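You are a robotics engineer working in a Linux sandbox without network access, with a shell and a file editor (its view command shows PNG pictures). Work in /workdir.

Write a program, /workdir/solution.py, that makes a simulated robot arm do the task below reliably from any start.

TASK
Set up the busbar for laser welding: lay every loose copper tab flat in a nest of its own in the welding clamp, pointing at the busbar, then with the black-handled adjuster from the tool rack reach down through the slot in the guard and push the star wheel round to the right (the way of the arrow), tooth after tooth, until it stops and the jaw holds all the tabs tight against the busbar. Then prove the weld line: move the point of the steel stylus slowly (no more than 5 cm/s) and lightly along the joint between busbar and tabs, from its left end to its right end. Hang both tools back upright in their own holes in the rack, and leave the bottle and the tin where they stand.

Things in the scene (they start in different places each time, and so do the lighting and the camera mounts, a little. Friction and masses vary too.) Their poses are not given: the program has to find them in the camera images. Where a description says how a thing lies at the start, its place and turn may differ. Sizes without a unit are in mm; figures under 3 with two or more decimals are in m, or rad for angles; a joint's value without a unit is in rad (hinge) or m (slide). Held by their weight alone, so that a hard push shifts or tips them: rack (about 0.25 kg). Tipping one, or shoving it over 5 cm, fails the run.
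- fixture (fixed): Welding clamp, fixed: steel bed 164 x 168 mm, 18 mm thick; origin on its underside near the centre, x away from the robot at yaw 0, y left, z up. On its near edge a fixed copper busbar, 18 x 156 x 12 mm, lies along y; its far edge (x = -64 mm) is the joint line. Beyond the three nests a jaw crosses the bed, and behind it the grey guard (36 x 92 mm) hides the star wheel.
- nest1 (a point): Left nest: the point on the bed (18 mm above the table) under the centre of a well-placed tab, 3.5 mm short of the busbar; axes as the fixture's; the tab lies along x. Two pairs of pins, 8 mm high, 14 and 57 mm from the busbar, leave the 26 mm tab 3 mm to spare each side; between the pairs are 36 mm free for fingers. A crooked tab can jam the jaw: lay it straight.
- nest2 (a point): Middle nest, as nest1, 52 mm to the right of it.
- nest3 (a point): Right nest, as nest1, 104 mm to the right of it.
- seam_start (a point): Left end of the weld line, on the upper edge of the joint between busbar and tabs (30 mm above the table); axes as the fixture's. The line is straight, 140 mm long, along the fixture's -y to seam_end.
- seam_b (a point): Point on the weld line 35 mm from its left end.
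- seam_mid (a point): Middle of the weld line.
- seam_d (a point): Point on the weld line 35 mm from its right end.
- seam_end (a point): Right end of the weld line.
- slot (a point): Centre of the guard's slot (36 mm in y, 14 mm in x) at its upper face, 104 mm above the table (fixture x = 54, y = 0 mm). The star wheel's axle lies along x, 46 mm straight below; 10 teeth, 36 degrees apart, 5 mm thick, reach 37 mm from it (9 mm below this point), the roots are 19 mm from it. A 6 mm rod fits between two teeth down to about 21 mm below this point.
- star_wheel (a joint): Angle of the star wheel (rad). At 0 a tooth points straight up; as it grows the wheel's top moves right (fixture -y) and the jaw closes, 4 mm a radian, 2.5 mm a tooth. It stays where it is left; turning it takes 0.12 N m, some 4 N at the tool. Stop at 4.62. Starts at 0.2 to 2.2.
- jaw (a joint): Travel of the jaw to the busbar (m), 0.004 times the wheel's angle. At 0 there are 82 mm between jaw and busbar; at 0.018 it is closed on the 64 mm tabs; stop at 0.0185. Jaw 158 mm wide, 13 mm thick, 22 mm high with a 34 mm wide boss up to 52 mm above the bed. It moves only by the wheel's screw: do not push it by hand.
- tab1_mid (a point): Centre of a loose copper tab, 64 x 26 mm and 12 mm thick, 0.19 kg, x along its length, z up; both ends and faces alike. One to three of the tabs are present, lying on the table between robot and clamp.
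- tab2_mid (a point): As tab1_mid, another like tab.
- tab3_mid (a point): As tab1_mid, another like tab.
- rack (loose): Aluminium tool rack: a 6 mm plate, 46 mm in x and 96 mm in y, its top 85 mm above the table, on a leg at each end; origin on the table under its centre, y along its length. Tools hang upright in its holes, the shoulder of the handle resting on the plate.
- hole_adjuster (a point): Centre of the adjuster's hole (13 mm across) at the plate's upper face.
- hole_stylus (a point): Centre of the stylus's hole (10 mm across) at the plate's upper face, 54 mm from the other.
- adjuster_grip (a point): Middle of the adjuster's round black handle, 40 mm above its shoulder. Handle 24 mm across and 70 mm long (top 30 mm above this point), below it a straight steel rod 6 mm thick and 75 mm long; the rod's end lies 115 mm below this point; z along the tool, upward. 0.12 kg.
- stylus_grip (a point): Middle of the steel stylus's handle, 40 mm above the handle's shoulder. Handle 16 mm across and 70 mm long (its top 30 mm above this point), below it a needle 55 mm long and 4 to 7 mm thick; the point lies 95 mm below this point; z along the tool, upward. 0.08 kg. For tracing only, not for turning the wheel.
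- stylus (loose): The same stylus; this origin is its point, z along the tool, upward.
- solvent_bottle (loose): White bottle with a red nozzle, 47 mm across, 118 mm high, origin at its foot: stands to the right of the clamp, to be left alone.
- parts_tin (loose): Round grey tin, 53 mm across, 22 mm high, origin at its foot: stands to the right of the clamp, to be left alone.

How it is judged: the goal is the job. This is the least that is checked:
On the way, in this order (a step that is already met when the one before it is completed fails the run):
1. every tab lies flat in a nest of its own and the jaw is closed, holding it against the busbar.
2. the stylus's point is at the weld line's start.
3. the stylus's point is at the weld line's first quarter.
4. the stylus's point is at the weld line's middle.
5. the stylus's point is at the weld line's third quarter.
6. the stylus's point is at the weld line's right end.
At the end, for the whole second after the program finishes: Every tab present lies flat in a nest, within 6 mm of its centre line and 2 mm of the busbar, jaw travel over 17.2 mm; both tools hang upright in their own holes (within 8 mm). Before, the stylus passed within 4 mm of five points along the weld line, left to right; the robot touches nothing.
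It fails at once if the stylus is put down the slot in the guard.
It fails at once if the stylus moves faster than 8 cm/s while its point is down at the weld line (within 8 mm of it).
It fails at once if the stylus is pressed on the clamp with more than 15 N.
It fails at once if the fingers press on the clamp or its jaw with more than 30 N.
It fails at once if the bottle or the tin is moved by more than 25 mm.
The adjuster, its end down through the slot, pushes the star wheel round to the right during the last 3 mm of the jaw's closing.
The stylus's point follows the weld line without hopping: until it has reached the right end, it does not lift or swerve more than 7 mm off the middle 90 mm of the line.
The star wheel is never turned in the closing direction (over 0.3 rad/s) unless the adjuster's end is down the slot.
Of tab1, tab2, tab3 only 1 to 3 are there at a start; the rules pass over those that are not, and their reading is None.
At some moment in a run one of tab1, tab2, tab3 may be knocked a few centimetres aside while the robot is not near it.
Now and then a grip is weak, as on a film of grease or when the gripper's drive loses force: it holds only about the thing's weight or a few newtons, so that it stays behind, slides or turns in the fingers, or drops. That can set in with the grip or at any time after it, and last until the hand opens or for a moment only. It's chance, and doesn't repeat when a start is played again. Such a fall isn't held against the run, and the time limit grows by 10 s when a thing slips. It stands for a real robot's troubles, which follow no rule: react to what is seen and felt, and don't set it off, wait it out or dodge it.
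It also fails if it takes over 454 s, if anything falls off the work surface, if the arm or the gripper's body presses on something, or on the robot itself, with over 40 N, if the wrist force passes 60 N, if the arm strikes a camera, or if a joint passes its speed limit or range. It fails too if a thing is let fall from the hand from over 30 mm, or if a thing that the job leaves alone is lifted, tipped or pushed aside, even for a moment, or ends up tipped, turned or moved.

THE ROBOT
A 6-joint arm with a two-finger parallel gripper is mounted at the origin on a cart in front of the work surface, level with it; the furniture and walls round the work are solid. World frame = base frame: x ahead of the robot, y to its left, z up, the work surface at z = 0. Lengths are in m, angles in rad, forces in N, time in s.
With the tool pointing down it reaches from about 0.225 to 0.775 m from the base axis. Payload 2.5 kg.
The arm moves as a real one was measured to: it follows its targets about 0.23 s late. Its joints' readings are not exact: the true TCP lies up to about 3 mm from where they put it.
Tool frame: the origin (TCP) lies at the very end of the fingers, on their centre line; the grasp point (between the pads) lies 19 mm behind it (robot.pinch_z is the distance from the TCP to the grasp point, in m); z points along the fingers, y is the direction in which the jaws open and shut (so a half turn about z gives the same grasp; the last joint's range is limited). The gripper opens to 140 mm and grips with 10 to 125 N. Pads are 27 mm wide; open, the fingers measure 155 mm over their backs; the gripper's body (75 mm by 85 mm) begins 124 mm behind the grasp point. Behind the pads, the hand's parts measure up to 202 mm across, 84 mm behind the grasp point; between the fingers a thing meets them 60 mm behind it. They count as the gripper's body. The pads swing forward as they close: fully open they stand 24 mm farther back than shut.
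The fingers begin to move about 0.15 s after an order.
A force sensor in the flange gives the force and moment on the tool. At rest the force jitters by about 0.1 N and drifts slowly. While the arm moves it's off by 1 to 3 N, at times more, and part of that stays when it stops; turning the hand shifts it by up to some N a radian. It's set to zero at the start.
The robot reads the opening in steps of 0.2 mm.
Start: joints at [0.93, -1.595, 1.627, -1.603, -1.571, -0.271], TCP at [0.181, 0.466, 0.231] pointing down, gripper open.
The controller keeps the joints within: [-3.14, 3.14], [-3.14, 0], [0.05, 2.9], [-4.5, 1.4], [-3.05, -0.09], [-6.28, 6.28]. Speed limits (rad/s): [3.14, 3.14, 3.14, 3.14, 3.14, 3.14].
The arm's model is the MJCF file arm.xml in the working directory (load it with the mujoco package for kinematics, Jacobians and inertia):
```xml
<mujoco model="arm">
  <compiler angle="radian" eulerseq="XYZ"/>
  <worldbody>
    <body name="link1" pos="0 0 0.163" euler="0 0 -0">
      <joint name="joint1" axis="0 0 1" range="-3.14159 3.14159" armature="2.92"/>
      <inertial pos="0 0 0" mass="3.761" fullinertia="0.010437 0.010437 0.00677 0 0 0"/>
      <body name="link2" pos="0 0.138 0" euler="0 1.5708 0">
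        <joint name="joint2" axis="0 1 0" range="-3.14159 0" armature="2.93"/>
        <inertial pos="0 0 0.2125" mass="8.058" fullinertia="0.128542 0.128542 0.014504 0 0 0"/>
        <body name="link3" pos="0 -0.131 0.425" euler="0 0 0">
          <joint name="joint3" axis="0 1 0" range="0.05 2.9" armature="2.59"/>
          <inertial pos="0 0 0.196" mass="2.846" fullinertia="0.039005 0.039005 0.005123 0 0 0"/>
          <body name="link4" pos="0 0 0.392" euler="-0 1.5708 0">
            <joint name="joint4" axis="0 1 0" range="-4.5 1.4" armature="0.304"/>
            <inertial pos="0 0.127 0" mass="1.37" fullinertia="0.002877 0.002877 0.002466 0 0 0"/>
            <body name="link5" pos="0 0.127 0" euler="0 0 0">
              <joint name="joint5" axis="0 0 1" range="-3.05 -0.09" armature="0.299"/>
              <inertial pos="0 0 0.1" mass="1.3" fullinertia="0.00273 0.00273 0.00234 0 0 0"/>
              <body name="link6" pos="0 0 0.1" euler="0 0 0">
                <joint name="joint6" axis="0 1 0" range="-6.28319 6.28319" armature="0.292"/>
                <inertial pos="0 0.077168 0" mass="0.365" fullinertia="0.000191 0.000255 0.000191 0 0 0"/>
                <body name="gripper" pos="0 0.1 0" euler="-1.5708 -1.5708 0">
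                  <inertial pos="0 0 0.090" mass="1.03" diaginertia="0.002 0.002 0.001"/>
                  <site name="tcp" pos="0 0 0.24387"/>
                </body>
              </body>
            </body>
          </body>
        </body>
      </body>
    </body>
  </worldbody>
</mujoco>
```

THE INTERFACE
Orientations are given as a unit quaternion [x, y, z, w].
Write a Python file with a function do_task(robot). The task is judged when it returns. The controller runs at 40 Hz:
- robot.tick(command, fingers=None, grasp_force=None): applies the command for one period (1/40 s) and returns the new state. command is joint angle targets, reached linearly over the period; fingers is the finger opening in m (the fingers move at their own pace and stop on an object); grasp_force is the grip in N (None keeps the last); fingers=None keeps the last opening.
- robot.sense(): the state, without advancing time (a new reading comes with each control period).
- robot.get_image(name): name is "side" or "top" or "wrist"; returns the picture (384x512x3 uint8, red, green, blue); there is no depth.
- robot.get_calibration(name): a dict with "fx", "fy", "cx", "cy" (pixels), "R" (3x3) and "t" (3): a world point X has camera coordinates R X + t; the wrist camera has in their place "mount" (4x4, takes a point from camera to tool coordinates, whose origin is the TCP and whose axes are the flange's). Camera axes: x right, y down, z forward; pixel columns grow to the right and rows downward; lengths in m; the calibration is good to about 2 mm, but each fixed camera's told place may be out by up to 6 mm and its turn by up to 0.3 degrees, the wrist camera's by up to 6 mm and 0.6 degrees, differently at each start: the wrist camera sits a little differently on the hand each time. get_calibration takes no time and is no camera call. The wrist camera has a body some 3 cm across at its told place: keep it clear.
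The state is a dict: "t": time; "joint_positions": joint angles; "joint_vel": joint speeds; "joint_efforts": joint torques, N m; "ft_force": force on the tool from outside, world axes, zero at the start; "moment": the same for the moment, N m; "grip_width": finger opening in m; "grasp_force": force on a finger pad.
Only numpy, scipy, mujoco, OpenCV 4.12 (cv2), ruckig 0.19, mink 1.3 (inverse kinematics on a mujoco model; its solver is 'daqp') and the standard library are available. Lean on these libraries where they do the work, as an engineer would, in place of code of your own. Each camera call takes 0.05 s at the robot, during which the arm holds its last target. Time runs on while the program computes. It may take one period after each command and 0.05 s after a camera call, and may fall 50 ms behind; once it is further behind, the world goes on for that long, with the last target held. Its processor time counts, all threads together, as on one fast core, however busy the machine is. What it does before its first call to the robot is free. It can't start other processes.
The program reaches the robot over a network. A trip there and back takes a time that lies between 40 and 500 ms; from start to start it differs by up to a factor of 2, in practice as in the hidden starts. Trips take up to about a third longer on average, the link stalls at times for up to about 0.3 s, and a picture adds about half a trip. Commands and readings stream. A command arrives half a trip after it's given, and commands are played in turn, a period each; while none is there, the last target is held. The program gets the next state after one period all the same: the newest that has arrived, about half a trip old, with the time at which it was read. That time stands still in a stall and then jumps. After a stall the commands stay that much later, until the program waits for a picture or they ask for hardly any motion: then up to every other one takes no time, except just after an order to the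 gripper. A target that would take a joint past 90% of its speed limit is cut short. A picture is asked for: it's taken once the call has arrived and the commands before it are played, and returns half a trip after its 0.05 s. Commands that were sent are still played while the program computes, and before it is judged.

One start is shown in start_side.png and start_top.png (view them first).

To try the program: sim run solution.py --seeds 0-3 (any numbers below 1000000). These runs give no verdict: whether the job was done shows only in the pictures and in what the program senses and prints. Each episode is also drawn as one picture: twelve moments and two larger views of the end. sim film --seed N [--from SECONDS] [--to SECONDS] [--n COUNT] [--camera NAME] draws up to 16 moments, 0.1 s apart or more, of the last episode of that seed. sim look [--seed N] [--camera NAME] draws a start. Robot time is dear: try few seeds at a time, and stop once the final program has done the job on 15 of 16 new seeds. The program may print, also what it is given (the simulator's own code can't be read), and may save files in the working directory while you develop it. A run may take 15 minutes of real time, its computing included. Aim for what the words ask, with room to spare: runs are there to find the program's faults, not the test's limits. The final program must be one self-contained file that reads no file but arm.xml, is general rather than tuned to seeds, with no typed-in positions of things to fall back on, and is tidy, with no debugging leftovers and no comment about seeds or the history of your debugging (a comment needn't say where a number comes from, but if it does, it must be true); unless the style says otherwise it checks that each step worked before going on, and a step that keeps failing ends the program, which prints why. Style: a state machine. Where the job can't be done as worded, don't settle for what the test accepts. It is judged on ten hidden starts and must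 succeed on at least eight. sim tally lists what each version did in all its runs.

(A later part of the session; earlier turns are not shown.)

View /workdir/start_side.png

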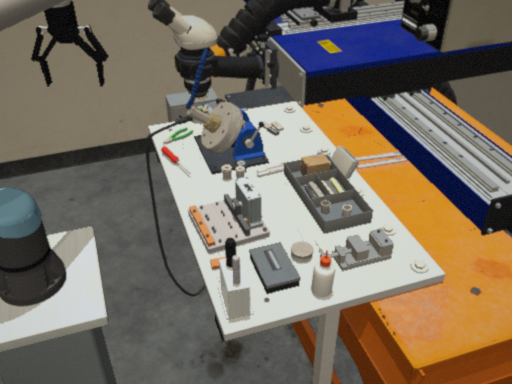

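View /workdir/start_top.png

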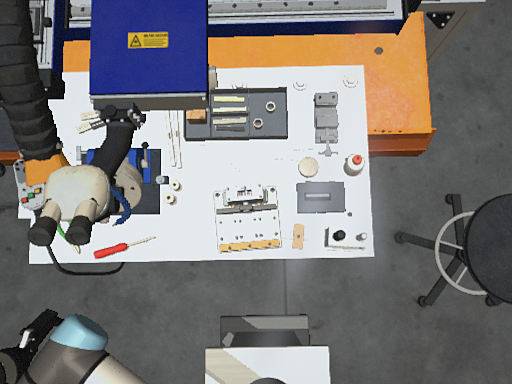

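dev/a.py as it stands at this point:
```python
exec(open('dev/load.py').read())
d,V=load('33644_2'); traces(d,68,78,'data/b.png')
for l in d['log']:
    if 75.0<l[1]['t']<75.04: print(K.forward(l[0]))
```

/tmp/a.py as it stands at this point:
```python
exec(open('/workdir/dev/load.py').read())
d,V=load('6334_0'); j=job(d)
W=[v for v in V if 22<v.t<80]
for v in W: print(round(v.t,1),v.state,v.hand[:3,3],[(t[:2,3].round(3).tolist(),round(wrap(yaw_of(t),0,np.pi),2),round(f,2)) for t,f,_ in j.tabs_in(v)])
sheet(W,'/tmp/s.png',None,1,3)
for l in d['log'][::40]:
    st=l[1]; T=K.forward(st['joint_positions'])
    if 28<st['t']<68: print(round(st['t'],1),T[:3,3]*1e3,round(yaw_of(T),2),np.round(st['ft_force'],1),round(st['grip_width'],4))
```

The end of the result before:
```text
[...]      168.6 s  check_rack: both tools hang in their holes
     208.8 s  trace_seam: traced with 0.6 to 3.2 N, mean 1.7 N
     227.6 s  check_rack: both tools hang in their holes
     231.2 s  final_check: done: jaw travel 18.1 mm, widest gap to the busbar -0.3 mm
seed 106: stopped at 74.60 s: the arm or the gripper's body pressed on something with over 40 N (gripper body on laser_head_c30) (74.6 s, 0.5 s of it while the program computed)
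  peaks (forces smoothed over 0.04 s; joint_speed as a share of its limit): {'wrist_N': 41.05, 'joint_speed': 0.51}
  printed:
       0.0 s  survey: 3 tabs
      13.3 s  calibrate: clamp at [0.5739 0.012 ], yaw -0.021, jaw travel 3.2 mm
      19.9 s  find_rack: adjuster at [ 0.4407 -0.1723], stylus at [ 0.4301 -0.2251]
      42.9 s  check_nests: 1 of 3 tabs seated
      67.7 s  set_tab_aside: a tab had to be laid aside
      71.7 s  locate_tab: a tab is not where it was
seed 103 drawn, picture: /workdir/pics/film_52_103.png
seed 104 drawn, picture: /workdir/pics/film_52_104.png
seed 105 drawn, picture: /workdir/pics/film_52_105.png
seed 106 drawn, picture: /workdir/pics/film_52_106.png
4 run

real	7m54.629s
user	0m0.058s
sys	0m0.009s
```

```bash
cd /workdir && sim film --seed 104 --from 20 --to 36 --n 16 --camera wrist; sim film --seed 106 --from 42 --to 74.6 --n 16 --camera wrist
```

View /workdir/pics/film_52_104.png

View /workdir/pics/film_52_106.png

```text
picture: /workdir/pics/part_10_104.png
picture: /workdir/pics/part_11_106.png
```

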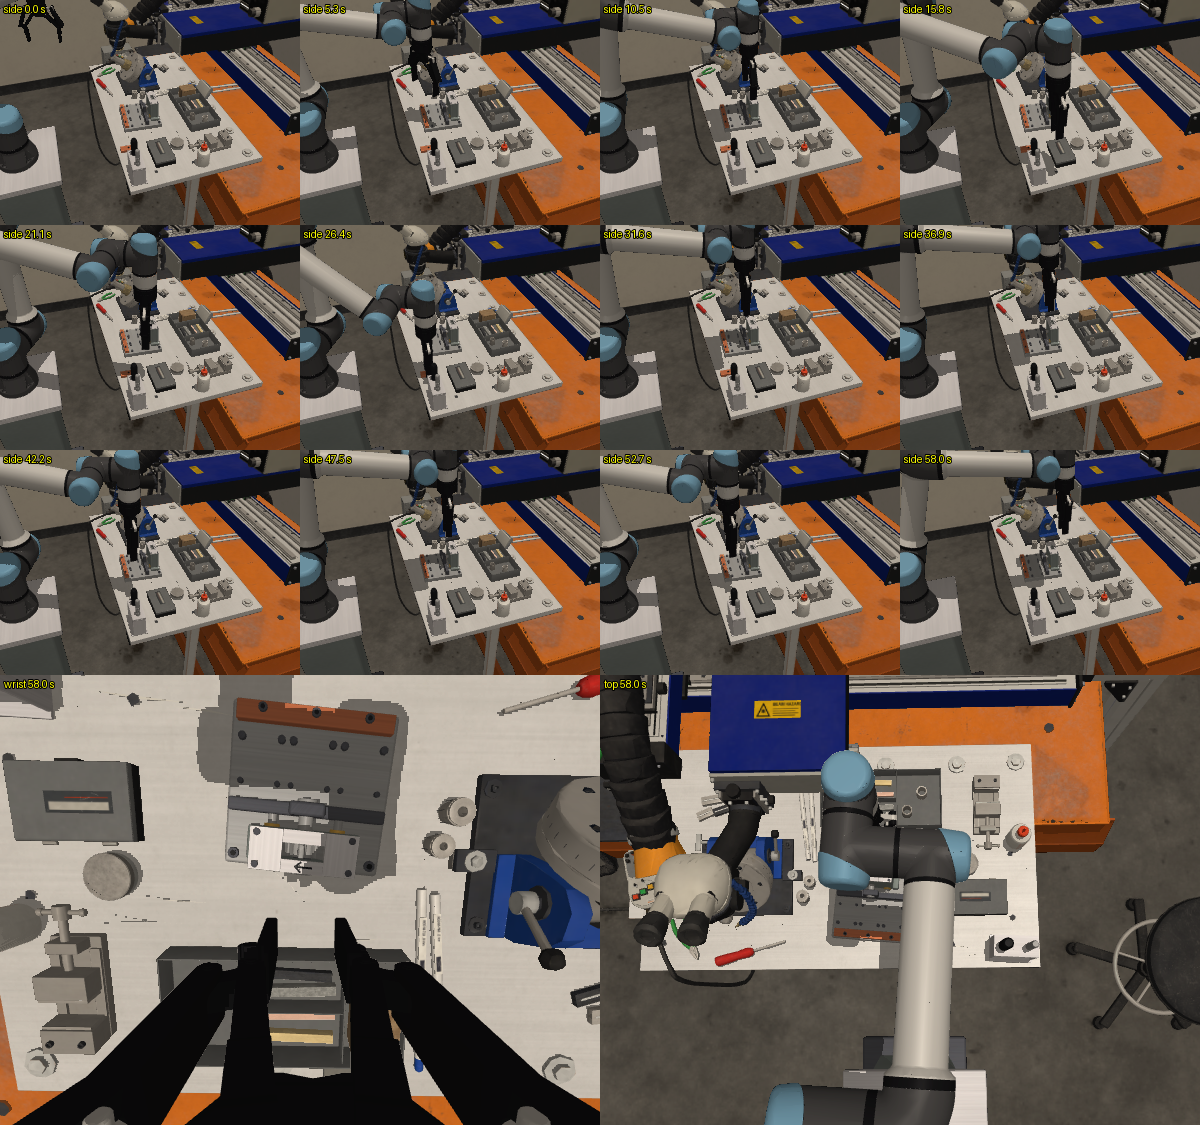

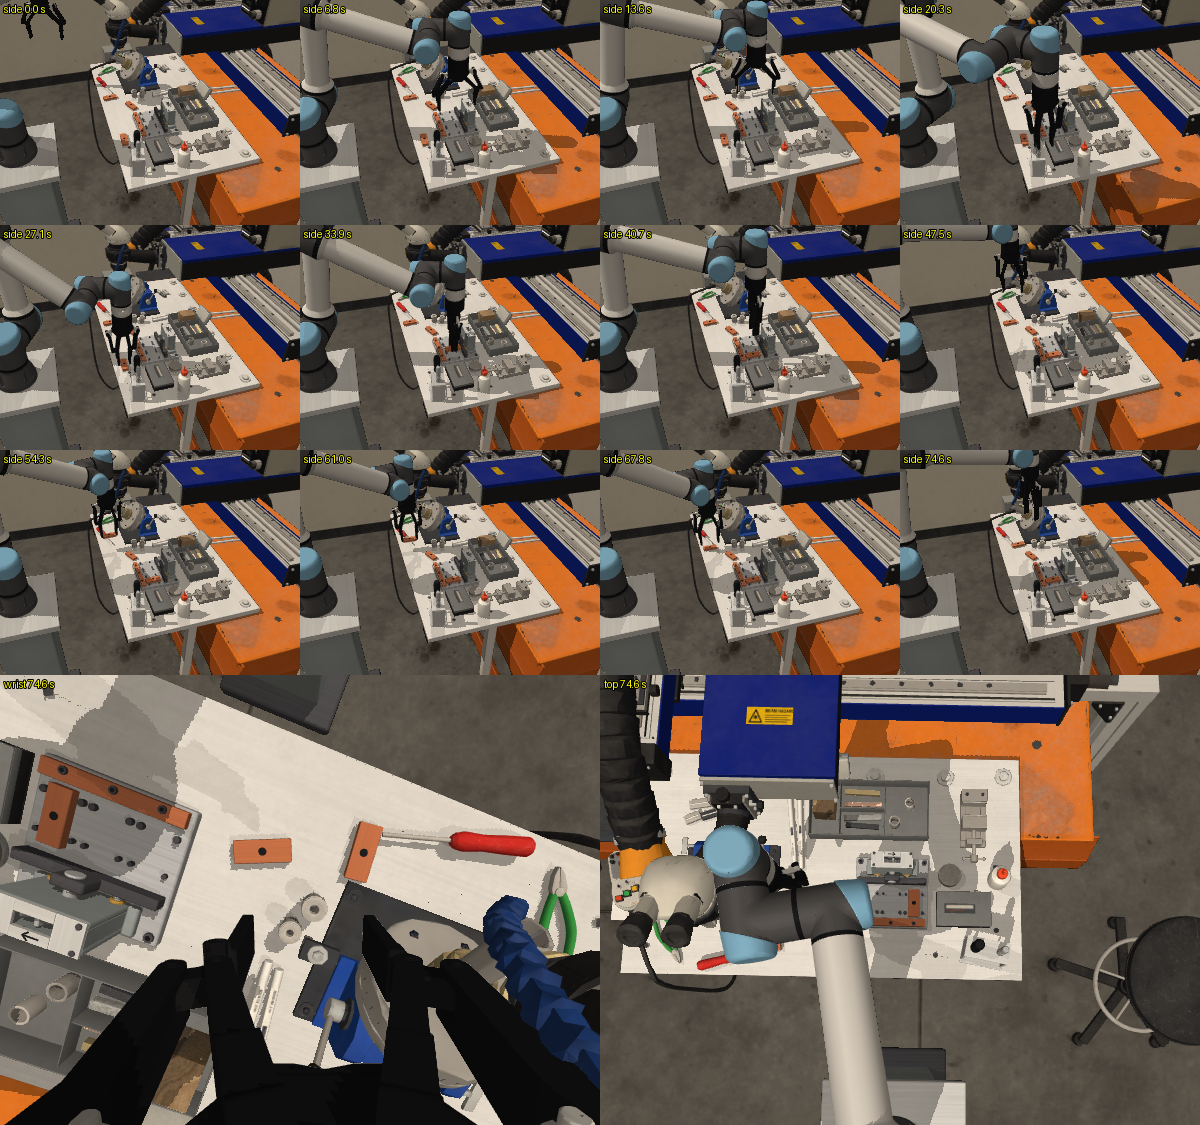

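View /workdir/pics/part_10_104.png

View /workdir/pics/part_11_106.png

```bash
cd /workdir && sim tally | tail -4; sim look --seed 106 --camera top; sim look --help | head -20
```

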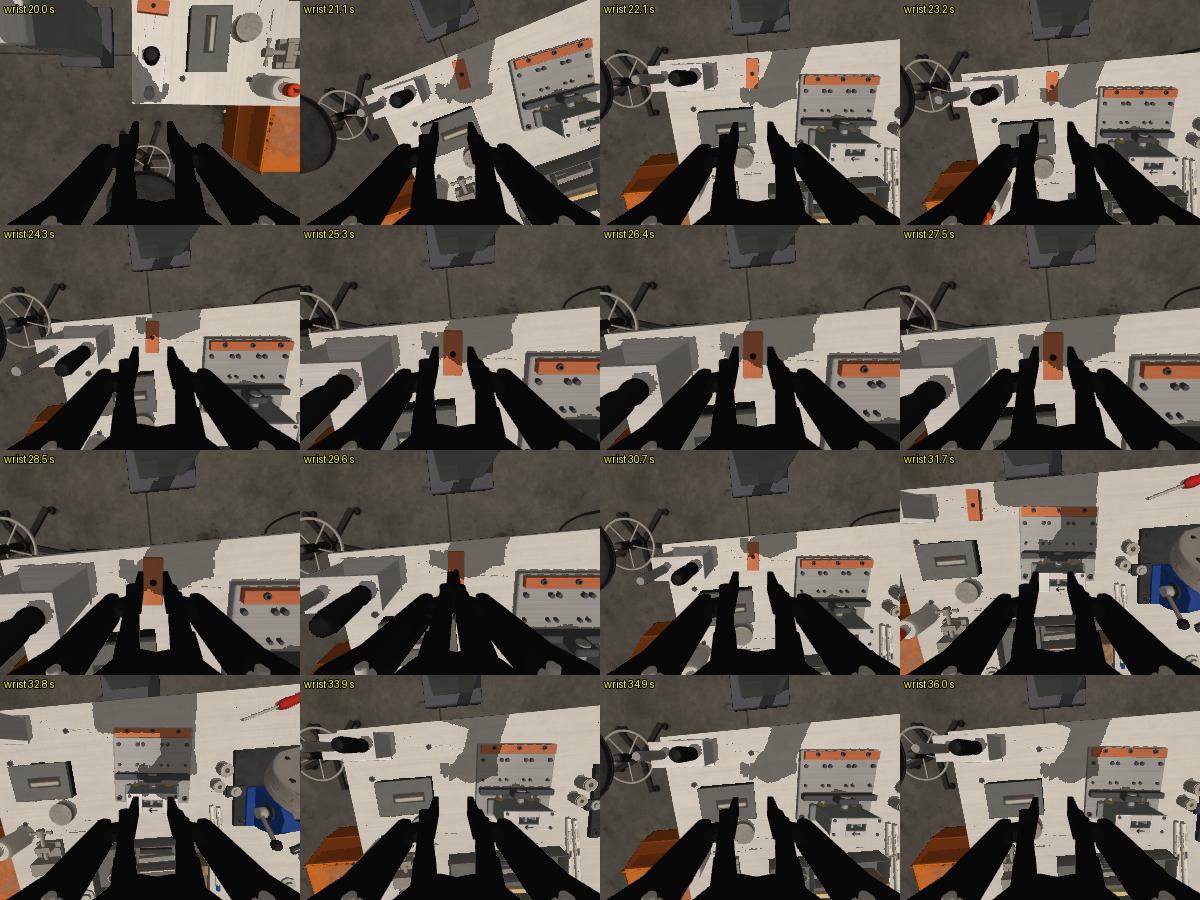

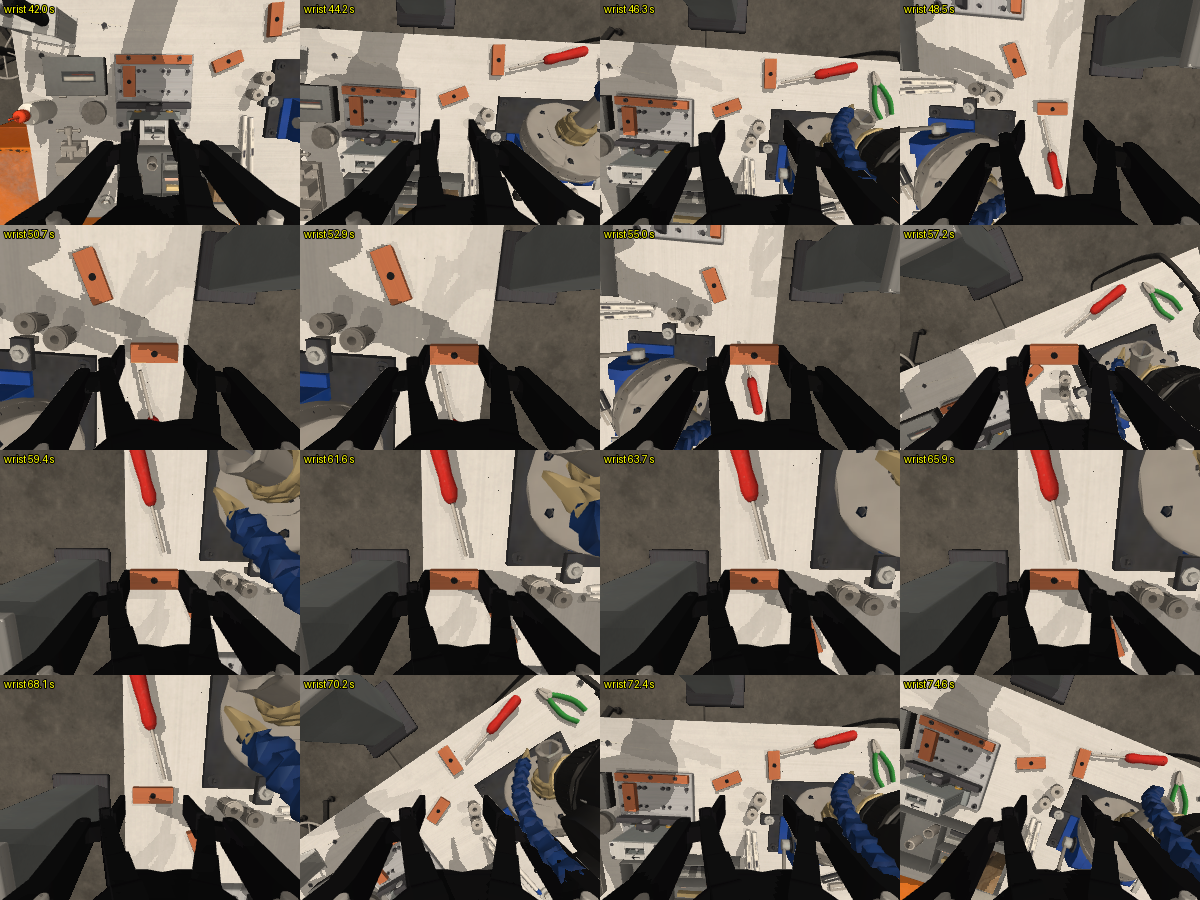

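```text
version 17, solution.py: 3 runs, on seeds 100-102; peak wrist force 29 N, highest fall 0 mm, largest shift of a thing to be left alone 0 mm
version 18, dev/inject2.py: 1 runs, on seeds 101; peak wrist force 4 N, highest fall 0 mm, largest shift of a thing to be left alone 0 mm
version 19, dev/inject.py: 1 runs, on seeds 5; peak wrist force 38 N, highest fall 2 mm, largest shift of a thing to be left alone 0 mm
version 20, solution.py as it stands: 4 runs, on seeds 103-106; peak wrist force 41 N, highest fall 772 mm, largest shift of a thing to be left alone 0 mm
picture: /workdir/pics/look_17.png
usage: sim look [-h] [--seed SEED] [--camera CAMERA]

options:
  -h, --help       show this help message and exit
  --seed SEED
  --camera CAMERA
```

```bash
cd /workdir && cat > /tmp/a.py <<'E'
exec(open('/workdir/dev/load.py').read())
import os
o=[]
for key in ('6334_0','24630_6','4513_6','23970_4','1588_0','589_0','21176_1','14246_2'):
    d,V=load(key); s=[s for s in d['shots'] if s['n']=='top'][0]
    c=d['cal']['top']; W=np.eye(4); W[:3,:3],W[:3,3]=c['R'],c['t']; t=View(s['im'],c,np.linalg.inv(W)); print(t.camera[:3,3])
    xs=np.linspace(.8,.3,500); ys=np.linspace(.6,.12,480)
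    P=np.stack(np.broadcast_arrays(xs[:,None],ys[None],0.2),-1); px=t.project(P).astype(np.float32)
    im=cv2.remap(s['im'][...,::-1].copy(),px[...,0],px[...,1],cv2.INTER_CUBIC)
    for y in (.2,.3,.4,.5): cv2.line(im,(int((.6-y)*1000),0),(int((.6-y)*1000),500),(0,255,0))
    for x in (.4,.5,.6,.7): cv2.line(im,(0,int((.8-x)*1000)),(480,int((.8-x)*1000)),(0,255,0))
    o.append(im)
cv2.imwrite('/tmp/s.png',np.vstack([np.hstack(o[:4]),np.hstack(o[4:])]))
im=cv2.imread('start_side.png'); print(im.shape); h,w=im.shape[:2]; cv2.imwrite('/tmp/s2.png',cv2.resize(im[:h//2,w//4:w*3//4],None,fx=1200/(w/2),fy=1200/(w/2),interpolation=cv2.INTER_CUBIC)); print(d['cal']['side'])
E
python3 /tmp/a.py
```

View /tmp/s.png

View /tmp/s2.png

View /workdir/pics/look_17.png

```text
[0.3229 0.0309 1.4257]
[0.3189 0.0199 1.4211]
[0.3267 0.0012 1.422 ]
[0.3438 0.0135 1.4183]
[0.3235 0.0121 1.424 ]
[0.3436 0.0304 1.3912]
[0.3178 0.0263 1.4129]
[0.3198 0.0184 1.3924]
(384, 512, 3)
{'fx': 546.0071252562882, 'fy': 546.0071252562882, 'cx': 252.19140027767182, 'cy': 191.2232683528721, 'R': array([[ 0.9588, -0.2838,  0.0141],
       [-0.1577, -0.5728, -0.8044],
       [ 0.2363,  0.769 , -0.5939]]), 't': array([-0.495 ,  0.194 ,  1.2453])}
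```

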